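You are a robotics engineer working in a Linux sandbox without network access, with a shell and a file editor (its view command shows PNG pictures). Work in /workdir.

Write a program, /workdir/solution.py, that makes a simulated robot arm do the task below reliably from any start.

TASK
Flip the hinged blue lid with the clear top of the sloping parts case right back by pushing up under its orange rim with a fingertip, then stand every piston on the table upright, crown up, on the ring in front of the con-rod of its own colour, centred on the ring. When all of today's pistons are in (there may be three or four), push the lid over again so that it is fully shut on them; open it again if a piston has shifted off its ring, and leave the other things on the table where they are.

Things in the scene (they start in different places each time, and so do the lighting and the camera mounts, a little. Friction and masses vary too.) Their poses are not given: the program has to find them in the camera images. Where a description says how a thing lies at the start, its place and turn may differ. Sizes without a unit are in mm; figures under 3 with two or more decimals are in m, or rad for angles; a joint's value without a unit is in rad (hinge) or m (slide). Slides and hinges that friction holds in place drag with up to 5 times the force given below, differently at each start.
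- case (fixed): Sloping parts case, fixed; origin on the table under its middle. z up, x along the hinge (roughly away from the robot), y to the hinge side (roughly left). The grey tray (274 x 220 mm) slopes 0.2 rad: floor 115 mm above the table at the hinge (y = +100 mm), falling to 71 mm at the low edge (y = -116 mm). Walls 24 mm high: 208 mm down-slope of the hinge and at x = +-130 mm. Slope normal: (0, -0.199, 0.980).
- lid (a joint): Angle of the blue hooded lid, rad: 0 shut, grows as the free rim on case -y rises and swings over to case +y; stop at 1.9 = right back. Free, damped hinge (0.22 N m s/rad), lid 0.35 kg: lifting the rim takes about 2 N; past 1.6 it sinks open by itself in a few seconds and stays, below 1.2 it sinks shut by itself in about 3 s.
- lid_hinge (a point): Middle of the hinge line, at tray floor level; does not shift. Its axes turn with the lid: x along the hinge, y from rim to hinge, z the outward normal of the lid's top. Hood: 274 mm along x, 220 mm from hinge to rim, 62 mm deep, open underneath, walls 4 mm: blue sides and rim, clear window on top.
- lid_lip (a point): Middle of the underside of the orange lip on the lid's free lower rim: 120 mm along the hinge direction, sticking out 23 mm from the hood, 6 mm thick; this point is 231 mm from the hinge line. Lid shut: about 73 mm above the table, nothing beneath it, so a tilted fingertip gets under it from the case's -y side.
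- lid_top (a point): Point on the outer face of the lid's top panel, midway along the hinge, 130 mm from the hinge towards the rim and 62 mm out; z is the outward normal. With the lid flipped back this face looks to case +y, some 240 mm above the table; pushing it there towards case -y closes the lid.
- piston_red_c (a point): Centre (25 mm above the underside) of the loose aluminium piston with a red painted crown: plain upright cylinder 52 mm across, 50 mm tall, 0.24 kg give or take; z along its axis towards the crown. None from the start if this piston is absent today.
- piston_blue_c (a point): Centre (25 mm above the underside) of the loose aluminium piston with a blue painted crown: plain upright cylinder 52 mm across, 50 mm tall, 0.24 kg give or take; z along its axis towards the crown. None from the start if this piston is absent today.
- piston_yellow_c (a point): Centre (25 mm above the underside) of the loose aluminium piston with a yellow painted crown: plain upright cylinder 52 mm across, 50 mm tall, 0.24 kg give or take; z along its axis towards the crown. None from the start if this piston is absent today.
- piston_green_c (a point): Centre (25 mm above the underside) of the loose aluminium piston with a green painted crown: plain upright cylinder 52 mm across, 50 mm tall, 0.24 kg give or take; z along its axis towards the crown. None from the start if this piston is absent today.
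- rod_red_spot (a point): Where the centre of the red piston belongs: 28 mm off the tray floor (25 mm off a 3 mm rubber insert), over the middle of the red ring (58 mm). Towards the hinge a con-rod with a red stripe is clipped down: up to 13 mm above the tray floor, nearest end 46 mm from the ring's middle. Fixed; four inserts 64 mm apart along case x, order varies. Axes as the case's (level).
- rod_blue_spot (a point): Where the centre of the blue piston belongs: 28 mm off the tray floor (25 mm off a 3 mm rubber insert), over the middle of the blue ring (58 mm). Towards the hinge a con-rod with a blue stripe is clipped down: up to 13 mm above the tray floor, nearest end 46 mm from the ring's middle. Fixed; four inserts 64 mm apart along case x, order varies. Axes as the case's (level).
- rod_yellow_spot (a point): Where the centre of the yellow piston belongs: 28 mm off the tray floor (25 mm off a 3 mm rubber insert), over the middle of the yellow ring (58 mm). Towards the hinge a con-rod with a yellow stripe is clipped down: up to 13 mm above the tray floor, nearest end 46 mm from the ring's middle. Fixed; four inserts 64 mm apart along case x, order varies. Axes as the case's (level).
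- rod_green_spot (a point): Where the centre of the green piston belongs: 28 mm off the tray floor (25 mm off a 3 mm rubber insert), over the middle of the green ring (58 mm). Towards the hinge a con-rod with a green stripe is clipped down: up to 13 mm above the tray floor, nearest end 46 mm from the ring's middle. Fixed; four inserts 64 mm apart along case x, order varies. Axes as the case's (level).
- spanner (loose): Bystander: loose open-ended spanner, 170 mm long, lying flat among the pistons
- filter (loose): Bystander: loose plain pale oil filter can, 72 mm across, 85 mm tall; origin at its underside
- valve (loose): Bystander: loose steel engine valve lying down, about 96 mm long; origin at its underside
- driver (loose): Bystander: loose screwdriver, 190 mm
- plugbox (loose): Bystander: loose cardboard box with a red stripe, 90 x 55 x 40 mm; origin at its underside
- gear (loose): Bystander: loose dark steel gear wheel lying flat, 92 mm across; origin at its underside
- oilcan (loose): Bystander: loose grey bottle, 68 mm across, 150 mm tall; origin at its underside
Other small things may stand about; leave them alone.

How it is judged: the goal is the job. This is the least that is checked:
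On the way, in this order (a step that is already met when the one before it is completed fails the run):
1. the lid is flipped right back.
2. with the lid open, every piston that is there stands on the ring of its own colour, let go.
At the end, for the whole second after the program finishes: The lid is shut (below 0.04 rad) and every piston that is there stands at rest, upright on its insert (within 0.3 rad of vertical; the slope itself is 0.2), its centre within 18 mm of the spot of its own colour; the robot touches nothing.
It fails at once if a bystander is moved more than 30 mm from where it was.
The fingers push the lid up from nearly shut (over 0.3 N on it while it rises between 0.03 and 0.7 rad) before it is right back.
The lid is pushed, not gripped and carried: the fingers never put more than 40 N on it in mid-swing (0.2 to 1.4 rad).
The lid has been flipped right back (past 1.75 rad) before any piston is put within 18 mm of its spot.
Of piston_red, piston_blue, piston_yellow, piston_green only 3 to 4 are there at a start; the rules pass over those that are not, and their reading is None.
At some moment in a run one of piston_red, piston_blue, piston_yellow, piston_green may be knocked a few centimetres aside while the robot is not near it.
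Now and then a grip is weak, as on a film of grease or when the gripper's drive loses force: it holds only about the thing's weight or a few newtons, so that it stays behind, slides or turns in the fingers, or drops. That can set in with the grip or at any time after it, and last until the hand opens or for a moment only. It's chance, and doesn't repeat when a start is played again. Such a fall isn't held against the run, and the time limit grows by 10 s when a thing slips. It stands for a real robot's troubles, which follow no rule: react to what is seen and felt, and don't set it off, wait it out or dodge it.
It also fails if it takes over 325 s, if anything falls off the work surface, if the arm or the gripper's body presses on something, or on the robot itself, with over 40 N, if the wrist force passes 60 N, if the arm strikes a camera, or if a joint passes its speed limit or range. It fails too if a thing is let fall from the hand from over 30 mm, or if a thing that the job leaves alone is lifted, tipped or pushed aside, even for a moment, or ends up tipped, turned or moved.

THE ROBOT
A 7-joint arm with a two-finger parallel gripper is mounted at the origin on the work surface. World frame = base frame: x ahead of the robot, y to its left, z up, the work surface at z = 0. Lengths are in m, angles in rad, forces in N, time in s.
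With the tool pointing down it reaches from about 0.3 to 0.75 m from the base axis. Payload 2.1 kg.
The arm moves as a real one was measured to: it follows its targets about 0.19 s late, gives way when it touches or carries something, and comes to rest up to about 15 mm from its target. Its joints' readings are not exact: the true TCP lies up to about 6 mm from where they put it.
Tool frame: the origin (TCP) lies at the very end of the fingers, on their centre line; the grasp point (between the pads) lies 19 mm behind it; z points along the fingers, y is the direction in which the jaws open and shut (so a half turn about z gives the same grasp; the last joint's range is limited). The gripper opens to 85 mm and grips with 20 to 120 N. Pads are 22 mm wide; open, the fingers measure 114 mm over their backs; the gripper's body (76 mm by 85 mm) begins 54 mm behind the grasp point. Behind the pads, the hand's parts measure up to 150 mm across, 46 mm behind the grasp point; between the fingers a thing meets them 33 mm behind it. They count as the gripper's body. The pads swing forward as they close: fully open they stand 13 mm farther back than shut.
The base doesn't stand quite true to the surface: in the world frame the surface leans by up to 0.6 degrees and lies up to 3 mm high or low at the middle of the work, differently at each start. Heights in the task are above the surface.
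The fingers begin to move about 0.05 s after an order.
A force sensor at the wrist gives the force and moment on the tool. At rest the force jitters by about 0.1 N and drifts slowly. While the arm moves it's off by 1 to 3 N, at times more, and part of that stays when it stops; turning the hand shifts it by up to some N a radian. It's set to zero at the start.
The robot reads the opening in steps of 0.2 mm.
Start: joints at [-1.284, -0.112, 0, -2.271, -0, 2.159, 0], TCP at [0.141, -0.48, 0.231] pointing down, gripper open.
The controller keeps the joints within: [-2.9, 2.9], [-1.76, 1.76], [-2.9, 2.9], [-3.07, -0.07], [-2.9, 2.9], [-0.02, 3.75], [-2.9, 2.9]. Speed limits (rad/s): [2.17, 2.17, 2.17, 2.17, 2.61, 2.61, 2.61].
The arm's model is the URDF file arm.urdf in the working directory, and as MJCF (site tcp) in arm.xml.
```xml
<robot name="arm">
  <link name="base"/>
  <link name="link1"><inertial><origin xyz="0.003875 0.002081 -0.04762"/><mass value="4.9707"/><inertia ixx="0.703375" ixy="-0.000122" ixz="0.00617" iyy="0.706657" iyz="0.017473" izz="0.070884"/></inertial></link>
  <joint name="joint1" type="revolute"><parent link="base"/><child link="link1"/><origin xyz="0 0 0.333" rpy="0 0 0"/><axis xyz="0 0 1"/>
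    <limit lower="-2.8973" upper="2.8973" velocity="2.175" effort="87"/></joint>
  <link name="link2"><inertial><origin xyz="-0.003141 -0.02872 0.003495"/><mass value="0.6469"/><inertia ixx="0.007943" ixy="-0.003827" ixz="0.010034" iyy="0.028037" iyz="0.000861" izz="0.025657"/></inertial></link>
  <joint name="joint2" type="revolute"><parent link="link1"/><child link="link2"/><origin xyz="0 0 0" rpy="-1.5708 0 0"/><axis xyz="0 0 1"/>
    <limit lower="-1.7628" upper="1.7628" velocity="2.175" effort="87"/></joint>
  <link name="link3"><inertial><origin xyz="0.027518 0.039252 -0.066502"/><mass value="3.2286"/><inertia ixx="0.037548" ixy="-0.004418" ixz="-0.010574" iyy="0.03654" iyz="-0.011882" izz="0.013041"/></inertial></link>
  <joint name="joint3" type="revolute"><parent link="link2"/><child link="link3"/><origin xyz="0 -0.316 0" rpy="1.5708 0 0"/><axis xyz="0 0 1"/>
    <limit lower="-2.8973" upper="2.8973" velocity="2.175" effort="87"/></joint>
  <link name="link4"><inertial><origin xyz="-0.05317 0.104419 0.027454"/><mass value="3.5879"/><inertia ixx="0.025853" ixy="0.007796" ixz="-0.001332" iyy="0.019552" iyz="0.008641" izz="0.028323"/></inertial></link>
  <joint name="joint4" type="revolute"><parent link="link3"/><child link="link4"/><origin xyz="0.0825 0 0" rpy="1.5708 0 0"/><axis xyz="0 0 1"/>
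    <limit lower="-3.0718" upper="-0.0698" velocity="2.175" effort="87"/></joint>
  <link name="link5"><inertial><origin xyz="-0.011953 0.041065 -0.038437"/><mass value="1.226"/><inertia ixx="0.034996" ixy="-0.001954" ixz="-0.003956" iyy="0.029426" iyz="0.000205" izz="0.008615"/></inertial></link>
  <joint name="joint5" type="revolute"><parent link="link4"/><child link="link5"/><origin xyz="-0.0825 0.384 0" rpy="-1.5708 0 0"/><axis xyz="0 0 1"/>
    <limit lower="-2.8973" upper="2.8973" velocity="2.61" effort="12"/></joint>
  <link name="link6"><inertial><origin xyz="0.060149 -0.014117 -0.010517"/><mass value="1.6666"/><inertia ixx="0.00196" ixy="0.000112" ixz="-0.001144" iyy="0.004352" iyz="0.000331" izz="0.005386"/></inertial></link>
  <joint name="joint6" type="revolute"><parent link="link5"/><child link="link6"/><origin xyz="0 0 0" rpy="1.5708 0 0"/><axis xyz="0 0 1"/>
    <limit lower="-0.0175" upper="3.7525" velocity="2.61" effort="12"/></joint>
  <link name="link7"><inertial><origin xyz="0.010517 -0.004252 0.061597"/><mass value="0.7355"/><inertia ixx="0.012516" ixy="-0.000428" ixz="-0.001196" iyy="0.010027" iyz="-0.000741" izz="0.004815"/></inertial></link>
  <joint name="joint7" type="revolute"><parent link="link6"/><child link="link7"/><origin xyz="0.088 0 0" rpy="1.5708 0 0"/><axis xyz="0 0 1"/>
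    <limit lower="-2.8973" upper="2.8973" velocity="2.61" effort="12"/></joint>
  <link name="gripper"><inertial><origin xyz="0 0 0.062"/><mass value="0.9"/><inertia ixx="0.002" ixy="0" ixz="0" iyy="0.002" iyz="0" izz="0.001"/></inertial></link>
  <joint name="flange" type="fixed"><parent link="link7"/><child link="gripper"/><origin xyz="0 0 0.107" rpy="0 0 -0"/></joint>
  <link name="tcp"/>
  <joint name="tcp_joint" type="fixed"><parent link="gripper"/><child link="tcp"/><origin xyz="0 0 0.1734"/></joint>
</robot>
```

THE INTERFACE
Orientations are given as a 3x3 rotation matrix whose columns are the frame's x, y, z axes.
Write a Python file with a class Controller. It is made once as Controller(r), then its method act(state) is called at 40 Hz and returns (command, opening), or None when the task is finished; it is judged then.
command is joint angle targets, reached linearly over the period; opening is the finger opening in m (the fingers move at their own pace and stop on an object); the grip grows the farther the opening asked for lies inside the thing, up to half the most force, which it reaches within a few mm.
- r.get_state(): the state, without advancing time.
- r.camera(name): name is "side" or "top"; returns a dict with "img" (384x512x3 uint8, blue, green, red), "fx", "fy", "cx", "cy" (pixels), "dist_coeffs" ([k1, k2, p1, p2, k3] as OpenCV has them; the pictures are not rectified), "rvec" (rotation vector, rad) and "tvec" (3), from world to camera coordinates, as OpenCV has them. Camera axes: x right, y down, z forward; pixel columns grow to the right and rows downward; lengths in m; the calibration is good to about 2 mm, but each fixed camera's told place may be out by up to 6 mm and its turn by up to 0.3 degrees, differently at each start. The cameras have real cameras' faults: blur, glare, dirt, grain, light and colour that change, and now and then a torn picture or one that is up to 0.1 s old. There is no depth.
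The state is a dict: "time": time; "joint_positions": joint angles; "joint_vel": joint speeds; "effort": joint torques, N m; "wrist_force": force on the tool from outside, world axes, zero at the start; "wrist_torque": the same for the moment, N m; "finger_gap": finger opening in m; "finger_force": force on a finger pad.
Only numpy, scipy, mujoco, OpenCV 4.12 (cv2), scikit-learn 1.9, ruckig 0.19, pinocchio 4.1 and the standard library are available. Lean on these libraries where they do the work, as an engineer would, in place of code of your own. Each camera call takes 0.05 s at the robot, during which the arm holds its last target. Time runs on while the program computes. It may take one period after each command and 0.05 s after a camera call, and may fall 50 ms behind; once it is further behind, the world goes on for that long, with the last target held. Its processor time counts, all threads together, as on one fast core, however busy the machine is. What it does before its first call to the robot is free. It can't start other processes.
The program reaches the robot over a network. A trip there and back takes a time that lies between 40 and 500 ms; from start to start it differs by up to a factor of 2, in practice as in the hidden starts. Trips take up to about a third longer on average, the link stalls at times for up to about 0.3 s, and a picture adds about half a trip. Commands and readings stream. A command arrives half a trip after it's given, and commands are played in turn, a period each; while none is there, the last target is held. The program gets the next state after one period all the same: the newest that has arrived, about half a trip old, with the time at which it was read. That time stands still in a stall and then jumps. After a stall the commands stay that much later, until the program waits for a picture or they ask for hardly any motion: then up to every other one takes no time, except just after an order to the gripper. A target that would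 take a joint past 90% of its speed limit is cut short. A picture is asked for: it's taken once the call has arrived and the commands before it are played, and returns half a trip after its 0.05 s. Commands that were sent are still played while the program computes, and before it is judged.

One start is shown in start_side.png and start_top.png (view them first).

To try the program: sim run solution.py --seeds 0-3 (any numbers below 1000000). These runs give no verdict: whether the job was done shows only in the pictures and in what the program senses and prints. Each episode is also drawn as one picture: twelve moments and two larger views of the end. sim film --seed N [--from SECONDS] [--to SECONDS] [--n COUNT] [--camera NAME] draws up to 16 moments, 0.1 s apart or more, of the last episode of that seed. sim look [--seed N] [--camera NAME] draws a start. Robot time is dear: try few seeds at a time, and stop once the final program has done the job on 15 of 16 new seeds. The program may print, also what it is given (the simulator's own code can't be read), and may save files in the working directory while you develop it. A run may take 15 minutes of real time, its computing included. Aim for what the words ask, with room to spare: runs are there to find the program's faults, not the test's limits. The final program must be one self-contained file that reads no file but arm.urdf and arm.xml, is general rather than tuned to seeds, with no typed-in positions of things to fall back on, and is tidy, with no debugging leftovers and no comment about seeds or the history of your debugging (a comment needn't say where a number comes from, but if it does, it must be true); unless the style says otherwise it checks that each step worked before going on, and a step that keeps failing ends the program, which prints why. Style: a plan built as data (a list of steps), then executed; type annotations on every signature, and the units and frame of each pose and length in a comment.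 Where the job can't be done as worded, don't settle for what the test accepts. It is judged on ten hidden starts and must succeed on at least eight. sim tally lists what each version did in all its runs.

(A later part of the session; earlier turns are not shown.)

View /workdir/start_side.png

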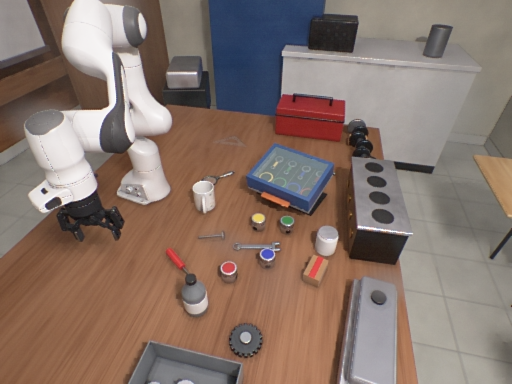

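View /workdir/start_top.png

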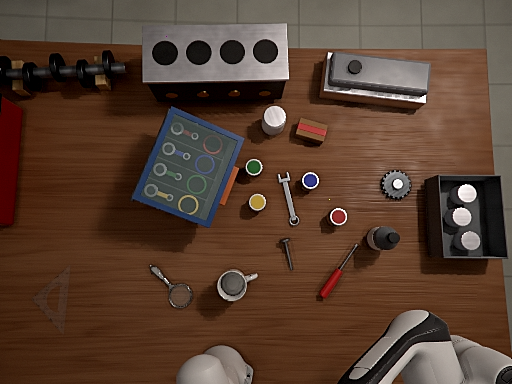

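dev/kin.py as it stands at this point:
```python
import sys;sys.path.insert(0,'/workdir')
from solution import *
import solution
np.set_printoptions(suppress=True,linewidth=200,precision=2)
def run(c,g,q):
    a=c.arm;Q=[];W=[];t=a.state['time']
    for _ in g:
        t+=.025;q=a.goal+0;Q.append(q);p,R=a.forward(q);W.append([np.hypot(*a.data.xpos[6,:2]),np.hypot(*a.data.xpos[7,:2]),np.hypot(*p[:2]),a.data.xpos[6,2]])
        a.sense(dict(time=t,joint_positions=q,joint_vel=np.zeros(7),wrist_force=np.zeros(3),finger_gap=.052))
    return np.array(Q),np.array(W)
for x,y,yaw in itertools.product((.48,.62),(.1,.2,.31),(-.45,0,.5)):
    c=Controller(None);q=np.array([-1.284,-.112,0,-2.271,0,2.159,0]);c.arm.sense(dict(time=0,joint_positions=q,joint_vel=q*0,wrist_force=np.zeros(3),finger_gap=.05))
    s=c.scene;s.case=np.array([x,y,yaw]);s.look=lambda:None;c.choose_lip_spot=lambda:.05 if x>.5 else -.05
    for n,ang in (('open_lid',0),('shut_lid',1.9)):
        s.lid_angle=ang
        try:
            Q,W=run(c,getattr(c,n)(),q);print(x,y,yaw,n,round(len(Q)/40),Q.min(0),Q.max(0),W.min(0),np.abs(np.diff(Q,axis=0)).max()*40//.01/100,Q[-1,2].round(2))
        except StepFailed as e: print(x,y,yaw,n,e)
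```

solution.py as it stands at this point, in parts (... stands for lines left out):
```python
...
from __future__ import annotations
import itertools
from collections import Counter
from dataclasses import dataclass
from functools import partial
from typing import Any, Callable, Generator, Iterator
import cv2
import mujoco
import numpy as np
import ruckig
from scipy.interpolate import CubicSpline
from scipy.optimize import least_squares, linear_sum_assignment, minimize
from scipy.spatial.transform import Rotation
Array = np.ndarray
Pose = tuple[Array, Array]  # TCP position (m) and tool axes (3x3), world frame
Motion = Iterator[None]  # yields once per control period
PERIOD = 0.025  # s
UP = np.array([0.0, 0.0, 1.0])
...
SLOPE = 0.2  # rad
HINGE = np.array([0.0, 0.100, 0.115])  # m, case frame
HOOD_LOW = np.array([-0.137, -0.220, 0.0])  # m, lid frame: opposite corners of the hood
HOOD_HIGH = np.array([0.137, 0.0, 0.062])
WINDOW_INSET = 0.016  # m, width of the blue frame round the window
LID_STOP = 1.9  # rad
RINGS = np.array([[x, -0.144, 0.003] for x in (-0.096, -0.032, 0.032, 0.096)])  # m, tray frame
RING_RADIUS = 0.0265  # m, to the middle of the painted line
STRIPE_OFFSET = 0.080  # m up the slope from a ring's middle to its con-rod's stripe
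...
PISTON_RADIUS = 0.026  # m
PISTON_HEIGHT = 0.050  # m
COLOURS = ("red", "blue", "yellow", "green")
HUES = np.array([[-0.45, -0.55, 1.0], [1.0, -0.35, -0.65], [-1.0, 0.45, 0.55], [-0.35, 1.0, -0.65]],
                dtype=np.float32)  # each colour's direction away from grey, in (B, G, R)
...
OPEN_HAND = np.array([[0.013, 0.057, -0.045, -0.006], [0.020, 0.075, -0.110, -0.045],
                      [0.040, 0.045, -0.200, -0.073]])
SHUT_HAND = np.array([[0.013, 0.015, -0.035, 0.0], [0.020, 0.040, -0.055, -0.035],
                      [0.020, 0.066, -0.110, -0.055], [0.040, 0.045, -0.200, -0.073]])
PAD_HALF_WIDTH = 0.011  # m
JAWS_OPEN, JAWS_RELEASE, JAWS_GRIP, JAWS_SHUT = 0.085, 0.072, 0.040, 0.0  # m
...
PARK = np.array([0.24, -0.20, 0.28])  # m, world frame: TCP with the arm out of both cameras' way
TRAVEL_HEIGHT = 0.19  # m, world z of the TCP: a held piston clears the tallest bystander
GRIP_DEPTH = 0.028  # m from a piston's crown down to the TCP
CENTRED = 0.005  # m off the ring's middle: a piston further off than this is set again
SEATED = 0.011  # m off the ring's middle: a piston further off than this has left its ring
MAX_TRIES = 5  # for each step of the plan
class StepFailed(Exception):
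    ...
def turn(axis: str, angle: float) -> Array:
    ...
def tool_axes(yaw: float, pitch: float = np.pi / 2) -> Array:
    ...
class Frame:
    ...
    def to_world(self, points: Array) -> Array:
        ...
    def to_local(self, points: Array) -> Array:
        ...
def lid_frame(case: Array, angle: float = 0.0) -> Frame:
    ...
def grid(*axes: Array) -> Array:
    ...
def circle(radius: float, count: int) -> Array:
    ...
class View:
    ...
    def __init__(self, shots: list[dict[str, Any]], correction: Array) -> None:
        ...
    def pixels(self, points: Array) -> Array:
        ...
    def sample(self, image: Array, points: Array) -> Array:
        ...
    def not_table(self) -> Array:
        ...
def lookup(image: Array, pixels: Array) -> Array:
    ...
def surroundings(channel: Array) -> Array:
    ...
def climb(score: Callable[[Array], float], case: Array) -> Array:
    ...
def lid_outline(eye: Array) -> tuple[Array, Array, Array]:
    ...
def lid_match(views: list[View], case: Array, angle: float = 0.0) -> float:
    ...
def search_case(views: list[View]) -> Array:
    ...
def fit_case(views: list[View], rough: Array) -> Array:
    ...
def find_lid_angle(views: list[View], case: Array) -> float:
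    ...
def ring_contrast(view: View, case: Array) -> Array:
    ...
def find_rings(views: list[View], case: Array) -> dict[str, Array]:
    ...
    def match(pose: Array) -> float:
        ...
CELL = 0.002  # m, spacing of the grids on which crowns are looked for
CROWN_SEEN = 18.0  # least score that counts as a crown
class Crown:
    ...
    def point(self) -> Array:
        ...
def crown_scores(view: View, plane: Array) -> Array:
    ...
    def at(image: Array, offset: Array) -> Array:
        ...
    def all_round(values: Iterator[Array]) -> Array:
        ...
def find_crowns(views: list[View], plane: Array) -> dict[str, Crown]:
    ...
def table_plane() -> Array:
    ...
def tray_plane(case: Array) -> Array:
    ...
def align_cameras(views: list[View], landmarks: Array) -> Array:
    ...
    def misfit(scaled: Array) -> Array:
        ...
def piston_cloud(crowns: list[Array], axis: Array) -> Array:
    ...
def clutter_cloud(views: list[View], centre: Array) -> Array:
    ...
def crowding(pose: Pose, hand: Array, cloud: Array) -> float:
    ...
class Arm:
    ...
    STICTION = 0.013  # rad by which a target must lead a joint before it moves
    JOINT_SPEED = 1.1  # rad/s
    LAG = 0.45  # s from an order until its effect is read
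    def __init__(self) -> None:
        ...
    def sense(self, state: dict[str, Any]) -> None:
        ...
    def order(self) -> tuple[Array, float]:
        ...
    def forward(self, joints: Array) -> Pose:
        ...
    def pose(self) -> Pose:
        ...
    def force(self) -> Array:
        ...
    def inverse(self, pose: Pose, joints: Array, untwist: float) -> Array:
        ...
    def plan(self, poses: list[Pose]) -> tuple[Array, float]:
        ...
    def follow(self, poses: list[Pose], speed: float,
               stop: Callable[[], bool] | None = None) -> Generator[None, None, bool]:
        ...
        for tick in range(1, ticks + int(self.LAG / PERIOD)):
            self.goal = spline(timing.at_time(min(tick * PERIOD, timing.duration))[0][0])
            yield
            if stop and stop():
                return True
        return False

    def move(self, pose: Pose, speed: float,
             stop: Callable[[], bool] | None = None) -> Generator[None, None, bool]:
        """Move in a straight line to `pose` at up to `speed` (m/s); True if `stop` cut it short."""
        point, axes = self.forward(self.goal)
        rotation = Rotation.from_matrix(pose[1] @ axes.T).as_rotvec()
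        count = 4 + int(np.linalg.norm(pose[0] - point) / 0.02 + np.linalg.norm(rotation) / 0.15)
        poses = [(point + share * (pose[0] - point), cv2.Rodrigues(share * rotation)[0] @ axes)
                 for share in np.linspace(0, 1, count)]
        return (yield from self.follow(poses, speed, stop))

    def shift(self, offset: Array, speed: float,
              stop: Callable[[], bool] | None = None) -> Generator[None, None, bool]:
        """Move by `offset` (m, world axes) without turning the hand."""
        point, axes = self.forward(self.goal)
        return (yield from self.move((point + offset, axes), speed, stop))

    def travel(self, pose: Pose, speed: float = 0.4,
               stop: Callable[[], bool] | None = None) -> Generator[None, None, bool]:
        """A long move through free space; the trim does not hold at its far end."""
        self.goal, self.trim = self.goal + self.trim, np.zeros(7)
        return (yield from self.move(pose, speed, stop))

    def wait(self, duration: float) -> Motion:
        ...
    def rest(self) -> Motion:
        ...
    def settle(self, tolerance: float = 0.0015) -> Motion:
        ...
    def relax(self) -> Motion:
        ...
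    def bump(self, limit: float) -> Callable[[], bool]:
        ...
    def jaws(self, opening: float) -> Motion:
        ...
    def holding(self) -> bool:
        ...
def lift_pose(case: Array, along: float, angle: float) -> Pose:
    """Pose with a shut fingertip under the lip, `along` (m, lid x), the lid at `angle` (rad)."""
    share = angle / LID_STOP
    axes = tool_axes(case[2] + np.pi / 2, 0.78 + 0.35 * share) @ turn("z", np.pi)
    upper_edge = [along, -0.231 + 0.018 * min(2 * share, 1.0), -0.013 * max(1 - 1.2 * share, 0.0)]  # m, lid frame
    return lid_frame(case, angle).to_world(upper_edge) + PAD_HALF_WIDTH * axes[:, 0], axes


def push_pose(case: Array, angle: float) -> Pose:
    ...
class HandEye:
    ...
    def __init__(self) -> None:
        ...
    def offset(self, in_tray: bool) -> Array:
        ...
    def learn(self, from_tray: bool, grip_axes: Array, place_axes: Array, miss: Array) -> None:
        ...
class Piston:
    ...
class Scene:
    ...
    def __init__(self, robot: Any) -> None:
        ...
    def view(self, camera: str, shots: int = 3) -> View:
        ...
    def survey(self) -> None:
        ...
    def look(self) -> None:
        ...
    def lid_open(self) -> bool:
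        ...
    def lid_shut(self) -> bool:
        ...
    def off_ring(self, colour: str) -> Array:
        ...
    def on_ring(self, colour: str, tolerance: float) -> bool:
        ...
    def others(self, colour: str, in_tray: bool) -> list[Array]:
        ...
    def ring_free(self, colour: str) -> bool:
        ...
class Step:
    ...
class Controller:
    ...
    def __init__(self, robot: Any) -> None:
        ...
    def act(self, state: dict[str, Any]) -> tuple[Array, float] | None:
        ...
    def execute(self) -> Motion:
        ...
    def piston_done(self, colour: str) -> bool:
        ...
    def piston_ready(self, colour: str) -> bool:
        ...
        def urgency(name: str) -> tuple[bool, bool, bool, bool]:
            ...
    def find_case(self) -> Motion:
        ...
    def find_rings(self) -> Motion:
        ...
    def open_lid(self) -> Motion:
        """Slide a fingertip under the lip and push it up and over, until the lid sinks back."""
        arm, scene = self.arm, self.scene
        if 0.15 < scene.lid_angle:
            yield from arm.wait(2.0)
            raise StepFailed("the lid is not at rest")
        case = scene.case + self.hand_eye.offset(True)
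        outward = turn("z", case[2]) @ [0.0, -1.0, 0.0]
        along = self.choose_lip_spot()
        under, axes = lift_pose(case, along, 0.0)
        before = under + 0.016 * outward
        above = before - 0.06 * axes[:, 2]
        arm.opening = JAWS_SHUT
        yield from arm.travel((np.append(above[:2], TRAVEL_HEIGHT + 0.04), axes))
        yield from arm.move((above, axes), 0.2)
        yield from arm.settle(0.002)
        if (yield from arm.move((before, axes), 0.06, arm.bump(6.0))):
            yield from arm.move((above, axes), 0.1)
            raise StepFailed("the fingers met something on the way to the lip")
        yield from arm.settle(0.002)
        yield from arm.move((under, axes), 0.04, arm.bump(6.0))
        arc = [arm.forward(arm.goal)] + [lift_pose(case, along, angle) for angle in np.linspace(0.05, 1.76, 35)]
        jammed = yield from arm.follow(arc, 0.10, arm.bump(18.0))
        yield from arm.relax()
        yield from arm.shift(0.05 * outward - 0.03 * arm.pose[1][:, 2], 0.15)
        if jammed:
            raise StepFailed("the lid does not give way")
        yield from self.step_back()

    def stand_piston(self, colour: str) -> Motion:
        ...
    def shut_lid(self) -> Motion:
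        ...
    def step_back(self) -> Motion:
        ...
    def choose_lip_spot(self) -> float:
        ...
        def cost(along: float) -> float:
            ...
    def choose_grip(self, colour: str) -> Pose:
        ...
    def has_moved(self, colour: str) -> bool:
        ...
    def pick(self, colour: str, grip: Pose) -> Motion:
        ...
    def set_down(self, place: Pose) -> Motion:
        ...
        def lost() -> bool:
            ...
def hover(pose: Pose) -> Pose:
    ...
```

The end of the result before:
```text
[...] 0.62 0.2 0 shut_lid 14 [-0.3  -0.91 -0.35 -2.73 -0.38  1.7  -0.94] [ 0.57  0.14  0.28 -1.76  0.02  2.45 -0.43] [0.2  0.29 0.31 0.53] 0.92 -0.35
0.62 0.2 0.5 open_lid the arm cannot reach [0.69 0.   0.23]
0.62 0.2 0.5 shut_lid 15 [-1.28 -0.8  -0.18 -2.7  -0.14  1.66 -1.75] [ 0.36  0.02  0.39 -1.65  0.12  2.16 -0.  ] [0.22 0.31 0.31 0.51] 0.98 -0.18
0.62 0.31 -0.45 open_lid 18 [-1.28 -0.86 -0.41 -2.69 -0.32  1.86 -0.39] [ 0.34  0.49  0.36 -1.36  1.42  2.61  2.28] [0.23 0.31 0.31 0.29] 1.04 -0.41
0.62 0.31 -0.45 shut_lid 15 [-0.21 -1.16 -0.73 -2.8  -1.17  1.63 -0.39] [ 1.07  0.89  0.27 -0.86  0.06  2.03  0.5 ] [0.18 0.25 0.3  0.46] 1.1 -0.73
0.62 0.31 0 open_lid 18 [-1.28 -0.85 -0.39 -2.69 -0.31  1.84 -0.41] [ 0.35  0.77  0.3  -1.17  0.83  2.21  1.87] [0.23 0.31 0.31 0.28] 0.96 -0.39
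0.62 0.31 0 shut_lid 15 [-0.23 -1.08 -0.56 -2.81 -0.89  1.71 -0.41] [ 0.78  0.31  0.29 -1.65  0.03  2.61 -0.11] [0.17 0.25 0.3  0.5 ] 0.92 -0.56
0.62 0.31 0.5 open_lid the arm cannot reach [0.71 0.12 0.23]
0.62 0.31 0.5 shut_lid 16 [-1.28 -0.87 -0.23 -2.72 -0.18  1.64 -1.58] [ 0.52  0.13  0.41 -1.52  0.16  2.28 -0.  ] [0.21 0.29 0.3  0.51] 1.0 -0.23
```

```bash
cd /workdir; python - <<'E'
s=open('solution.py').read()
s=s.replace("""    axes = tool_axes(case[2] + np.pi / 2, 0.78 + 0.35 * share) @ turn("z", np.pi)
""","""    heading = np.pi / 2 + 0.45 * case[2]  # rad: following the case's yaw in full would strain the reach
    axes = tool_axes(heading, 0.78 + 0.35 * share) @ turn("z", np.pi)
""")
old=s[s.index("    def move(self, pose"):s.index("    def shift(self")]
new='''    def line(self, pose: Pose) -> list[Pose]:
        """Evenly spaced poses on the straight line from the present goal to `pose`."""
        point, axes = self.forward(self.goal)
        rotation = Rotation.from_matrix(pose[1] @ axes.T).as_rotvec()
        count = 4 + int(np.linalg.norm(pose[0] - point) / 0.02 + np.linalg.norm(rotation) / 0.15)
        return [(point + share * (pose[0] - point), cv2.Rodrigues(share * rotation)[0] @ axes)
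                for share in np.linspace(0, 1, count)]

    def move(self, pose: Pose, speed: float,
             stop: Callable[[], bool] | None = None) -> Generator[None, None, bool]:
        """Move in a straight line to `pose` at up to `speed` (m/s); True if `stop` cut it short."""
        return (yield from self.follow(self.line(pose), speed, stop))

'''
s=s.replace(old,new)
s=s.replace('''        """A long move through free space; the trim does not hold at its far end."""
        self.goal, self.trim = self.goal + self.trim, np.zeros(7)
        return (yield from self.move(pose, speed, stop))
''','''        """A long move through free space, curving round the base; the trim is dropped."""
        self.goal, self.trim = self.goal + self.trim, np.zeros(7)
        poses = self.line(pose)
        radii = np.array([np.linalg.norm(point[:2]) for point, _ in poses])
        for (point, _), stretch in zip(poses, np.linspace(radii[0], radii[-1], len(poses)) / radii):
            point[:2] *= stretch
        return (yield from self.follow(poses, speed, stop))
''')
s=s.replace("TRAVEL_HEIGHT + 0.04), axes))","TRAVEL_HEIGHT), axes))")
open('solution.py','w').write(s)
E
python dev/kin.py | cut -c1-170 | grep -v "^0... 0.2 "
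cat > dev/tail.py <<'E'

import pickle as _pk, os as _os, time as _tm
_C=Controller
class _R:
    def __init__(s,r,o): s.r=r;s.o=o
    def camera(s,n):
        c=s.r.camera(n);s.o.shots.append((s.o.arm.state['time'],n,c));return c
class Controller(_C):
    def __init__(s,r):
        s.shots=[];s.log=[];s.looks=[];super().__init__(_R(r,s));sc=s.scene;lk=sc.look
        def look():
            lk();s.looks.append((s.arm.state['time'],len(s.shots),sc.case,dict(sc.corrections),dict(sc.rings)))
            print('      lid %.3f'%sc.lid_angle,{k:(None if p is None else (np.round(1e3*lid_frame(sc.case).axes.T@sc.off_ring(k))[:2].tolist() if p.in_tray else np.round(p.crown[:2],3).tolist())) for k,p in sc.pistons.items()},np.round(s.hand_eye.mean*1e3,1))
        sc.look=look
    def act(s,st):
        try: o=super().act(st)
        except Exception:
            import traceback;print(traceback.format_exc());o=None
        s.log.append((st,s.arm.goal.copy(),s.arm.trim.copy(),s.arm.opening))
        if o is None:
            n='/workdir/dev/runs/%d_%d.pkl'%(_tm.time(),_os.getpid());_pk.dump((s.log,s.shots,s.looks),open(n,'wb'));print(n)
        return o
E
mkdir -p dev/runs; cat > dev/go.sh <<'E'
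cd /workdir; cat solution.py dev/tail.py > dev/logged.py; sim run dev/logged.py --seeds $1
E
time bash dev/go.sh 0-1
```

```text
0.48 0.1 -0.45 open_lid 16 [-1.28 -0.81 -0.27 -2.7  -0.21  1.8  -0.5 ] [-0.25  0.15  0.46 -2.2   1.05  2.26  1.62] [0.23 0.31 0.31 0.3 ] 1.09 -0.27
0.48 0.1 -0.45 shut_lid 13 [-0.38 -0.82 -0.3  -2.7  -0.23  1.65 -0.73] [ 0.38  0.11  0.32 -1.6   0.11  2.   -0.18] [0.23 0.31 0.31 0.56] 0.86 -0.3
0.48 0.1 0 open_lid 16 [-1.28 -0.81 -0.27 -2.7  -0.21  1.75 -0.5 ] [-0.25  0.35  0.39 -2.07  0.78  2.16  1.42] [0.23 0.31 0.31 0.3 ] 1.09 -0.27
0.48 0.1 0 shut_lid 13 [-0.41 -0.81 -0.27 -2.7  -0.21  1.66 -1.23] [ 0.46 -0.19  0.27 -1.96  0.08  2.   -0.5 ] [0.23 0.31 0.31 0.56] 0.95 -0.24
0.48 0.1 0.5 open_lid 16 [-1.28 -0.81 -0.27 -2.7  -0.21  1.65 -0.5 ] [-0.23  0.57  0.28 -1.8   0.59  2.16  1.19] [0.23 0.31 0.31 0.3 ] 1.08 -0.27
0.48 0.1 0.5 shut_lid 13 [-0.51 -0.81 -0.27 -2.7  -0.21  1.67 -1.82] [ 0.5  -0.45  0.19 -2.13  0.11  1.97 -0.5 ] [0.23 0.31 0.31 0.56] 1.02 -0.16
0.48 0.31 -0.45 open_lid 18 [-1.28 -0.85 -0.39 -2.84 -0.3   1.87 -0.41] [ 0.19  0.12  0.45 -2.07  1.66  2.48  2.11] [0.23 0.31 0.31 0.3 ] 1.1 -0.39
0.48 0.31 -0.45 shut_lid 14 [-0.24 -0.93 -0.57 -2.69 -0.8   1.57 -0.41] [ 0.95  0.56  0.43 -1.13  0.1   2.06  0.35] [0.23 0.31 0.31 0.53] 0.97 -0.57
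0.48 0.31 0 open_lid 17 [-1.28 -0.84 -0.38 -2.7  -0.3   1.84 -0.42] [ 0.17  0.26  0.43 -2.11  1.21  2.37  1.87] [0.23 0.31 0.31 0.3 ] 1.1 -0.38
0.48 0.31 0 shut_lid 14 [-0.25 -0.86 -0.41 -2.7  -0.34  1.7  -0.64] [ 0.78  0.19  0.37 -1.64  0.07  2.25 -0.24] [0.23 0.31 0.31 0.55] 0.97 -0.41
0.48 0.31 0.5 open_lid 17 [-1.28 -0.84 -0.37 -2.7  -0.29  1.8  -0.42] [ 0.19  0.47  0.35 -1.94  0.86  2.21  1.6 ] [0.23 0.31 0.31 0.29] 1.1 -0.37
0.48 0.31 0.5 shut_lid 14 [-0.35 -0.84 -0.37 -2.7  -0.29  1.69 -1.42] [ 0.78 -0.07  0.28 -1.82  0.05  2.   -0.42] [0.23 0.31 0.31 0.56] 1.01 -0.3
0.62 0.1 -0.45 open_lid 17 [-1.28 -0.81 -0.24 -2.7  -0.18  1.79 -0.52] [-0.05  0.62  0.24 -1.43  0.83  2.17  1.72] [0.23 0.31 0.31 0.29] 1.05 -0.24
0.62 0.1 -0.45 shut_lid 14 [-0.41 -0.86 -0.42 -2.7  -0.68  1.73 -0.52] [ 0.45  0.31  0.34 -1.63  0.04  2.41 -0.12] [0.23 0.31 0.31 0.52] 0.86 -0.42
0.62 0.1 0 open_lid 17 [-1.28 -0.81 -0.26 -2.7  -0.2   1.68 -0.51] [ 0.    0.87  0.24 -1.33  0.66  2.16  1.57] [0.23 0.31 0.31 0.28] 1.05 -0.26
0.62 0.1 0 shut_lid 13 [-0.43 -0.81 -0.26 -2.7  -0.2   1.69 -1.3 ] [ 0.39  0.07  0.25 -1.74  0.01  2.16 -0.51] [0.23 0.31 0.31 0.56] 0.96 -0.23
0.62 0.1 0.5 open_lid the arm cannot reach [ 0.7  -0.11  0.2 ]
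0.62 0.1 0.5 shut_lid 14 [-1.28 -0.79 -0.12 -2.7  -0.09  1.67 -1.94] [ 0.18 -0.02  0.37 -1.69  0.09  2.16 -0.  ] [0.22 0.31 0.31 0.51] 1.04 -0.12
0.62 0.31 -0.45 open_lid 18 [-1.28 -0.82 -0.32 -2.7  -0.24  1.86 -0.47] [ 0.31  0.59  0.31 -1.18  1.11  2.43  2.03] [0.23 0.31 0.31 0.29] 1.07 -0.32
0.62 0.31 -0.45 shut_lid 15 [-0.33 -0.95 -0.59 -2.7  -1.18  1.62 -0.47] [ 1.06  0.89  0.3  -0.86  0.05  2.09  0.46] [0.23 0.31 0.31 0.46] 1.06 -0.59
0.62 0.31 0 open_lid 18 [-1.28 -0.83 -0.32 -2.7  -0.25  1.82 -0.46] [ 0.35  0.77  0.28 -1.17  0.83  2.22  1.88] [0.23 0.31 0.31 0.28] 1.08 -0.32
0.62 0.31 0 shut_lid 14 [-0.32 -0.88 -0.47 -2.7  -0.88  1.71 -0.46] [ 0.76  0.31  0.32 -1.65  0.03  2.61 -0.1 ] [0.23 0.31 0.31 0.5 ] 0.96 -0.47
0.62 0.31 0.5 open_lid 18 [-1.28 -0.83 -0.34 -2.7  -0.26  1.64 -0.45] [ 0.38  1.13  0.25 -0.86  0.64  2.16  1.68] [0.23 0.31 0.31 0.27] 1.08 -0.34
0.62 0.31 0.5 shut_lid 14 [-0.4  -0.83 -0.34 -2.7  -0.26  1.64 -1.57] [ 0.64  0.12  0.26 -1.52  0.01  2.28 -0.45] [0.23 0.31 0.31 0.55] 0.99 -0.26
seed 0: stopped at 113.04 s: the arm or the gripper's body pressed on something with over 40 N (gripper body on piston_red_c0) (113.04 s, 2.17 s of it while the program computed)
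  peaks (forces smoothed over 0.04 s; joint_speed as a share of its limit): {'wrist_N': 16.39, 'joint_speed': 0.46}
  printed:
      0.0 s: find the case
          lid 0.005 {'red': [0.647, -0.075], 'blue': [0.584, -0.358], 'yellow': [0.435, -0.319], 'green': [0.472, -0.042]} [0. 0. 0. 0.]
      0.1 s: open the lid
          lid 1.900 {'red': [0.647, -0.075], 'blue': [0.584, -0.358], 'yellow': [0.435, -0.319], 'green': [0.472, -0.042]} [0. 0. 0. 0.]
     28.7 s: find the rings
     30.6 s: stand the red piston
    failed: the fingers closed to 40 mm, not on the red piston
          lid 1.900 {'red': [0.664, -0.049], 'blue': [0.584, -0.358], 'yellow': [0.435, -0.319], 'green': [0.472, -0.042]} [0. 0. 0. 0.]
     47.0 s: stand the red piston
    failed: the fingers closed to 40 mm, not on the red piston
          lid 1.900 {'red': [0.596, -0.039], 'blue': [0.584, -0.358], 'yellow': [0.435, -0.319], 'green': [0.472, -0.042]} [0. 0. 0. 0.]
     65.1 s: stand the red piston
    failed: the fingers closed to 40 mm, not on the red piston
          lid 1.900 {'red': [0.619, -0.079], 'blue': [0.584, -0.358], 'yellow': [0.435, -0.319], 'green': [0.472, -0.042]} [0. 0. 0. 0.]
     83.0 s: stand the red piston
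    failed: the fingers closed to 40 mm, not on the red piston
          lid 1.900 {'red': [0.631, -0.076], 'blue': [0.584, -0.358], 'yellow': [0.435, -0.319], 'green': [0.472, -0.042]} [0. 0. 0. 0.]
    100.6 s: stand the red piston
seed 1: ran (133.05 s, 2.64 s of it while the program computed)
  peaks (forces smoothed over 0.04 s; joint_speed as a share of its limit): {'wrist_N': 12.75, 'joint_speed': 0.44}
  printed:
      0.0 s: find the case
          lid 0.000 {'red': [0.496, -0.108], 'blue': [0.646, -0.272], 'yellow': [0.419, -0.31], 'green': [0.621, -0.041]} [0. 0. 0. 0.]
      0.1 s: open the lid
    failed: the lid does not give way
          lid 0.000 {'red': [0.496, -0.108], 'blue': [0.646, -0.272], 'yellow': [0.419, -0.31], 'green': [0.621, -0.041]} [0. 0. 0. 0.]
     23.8 s: open the lid
    failed: the fingers met something on the way to the lip
          lid 0.000 {'red': [0.496, -0.108], 'blue': [0.646, -0.272], 'yellow': [0.419, -0.31], 'green': [0.621, -0.041]} [0. 0. 0. 0.]
     38.0 s: open the lid
          lid 1.885 {'red': [0.496, -0.108], 'blue': [0.646, -0.272], 'yellow': [0.381, -0.253], 'green': [0.62, -0.041]} [0. 0. 0. 0.]
     61.1 s: find the rings
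     62.6 s: stand the blue piston
    failed: the fingers met something on the way down to the blue piston
          lid 1.885 {'red': [0.496, -0.108], 'blue': [0.644, -0.277], 'yellow': [0.381, -0.253], 'green': [0.62, -0.041]} [0. 0. 0. 0.]
     74.8 s: stand the blue piston
    failed: the fingers met something on the way down to the blue piston
          lid 1.885 {'red': [0.496, -0.108], 'blue': [0.648, -0.278], 'yellow': [0.381, -0.253], 'green': [0.62, -0.041]} [0. 0. 0. 0.]
     88.6 s: stand the blue piston
    failed: the fingers met something on the way down to the blue piston
          lid 1.885 {'red': [0.496, -0.108], 'blue': [0.65, -0.281], 'yellow': [0.381, -0.253], 'green': [0.62, -0.041]} [0. 0. 0. 0.]
    102.3 s: stand the blue piston
    failed: the fingers met something on the way down to the blue piston
          lid 1.885 {'red': [0.496, -0.108], 'blue': [0.651, -0.284], 'yellow': [0.381, -0.253], 'green': [0.62, -0.041]} [0. 0. 0. 0.]
    116.3 s: stand the blue piston
    failed: the fingers met something on the way down to the blue piston
          lid 1.885 {'red': [0.496, -0.108], 'blue': [0.655, -0.288], 'yellow': [0.381, -0.253], 'green': [0.62, -0.041]} [0. 0. 0. 0.]
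    giving up: cannot stand the blue piston: the fingers met something on the way down to the blue piston
    /workdir/dev/runs/1799216391_8950.pkl
seed 0 drawn, picture: /workdir/pics/film_19_0.png
seed 1 drawn, picture: /workdir/pics/film_19_1.png
2 run

real	3m55.045s
user	0m0.049s
sys	0m0.016s
```

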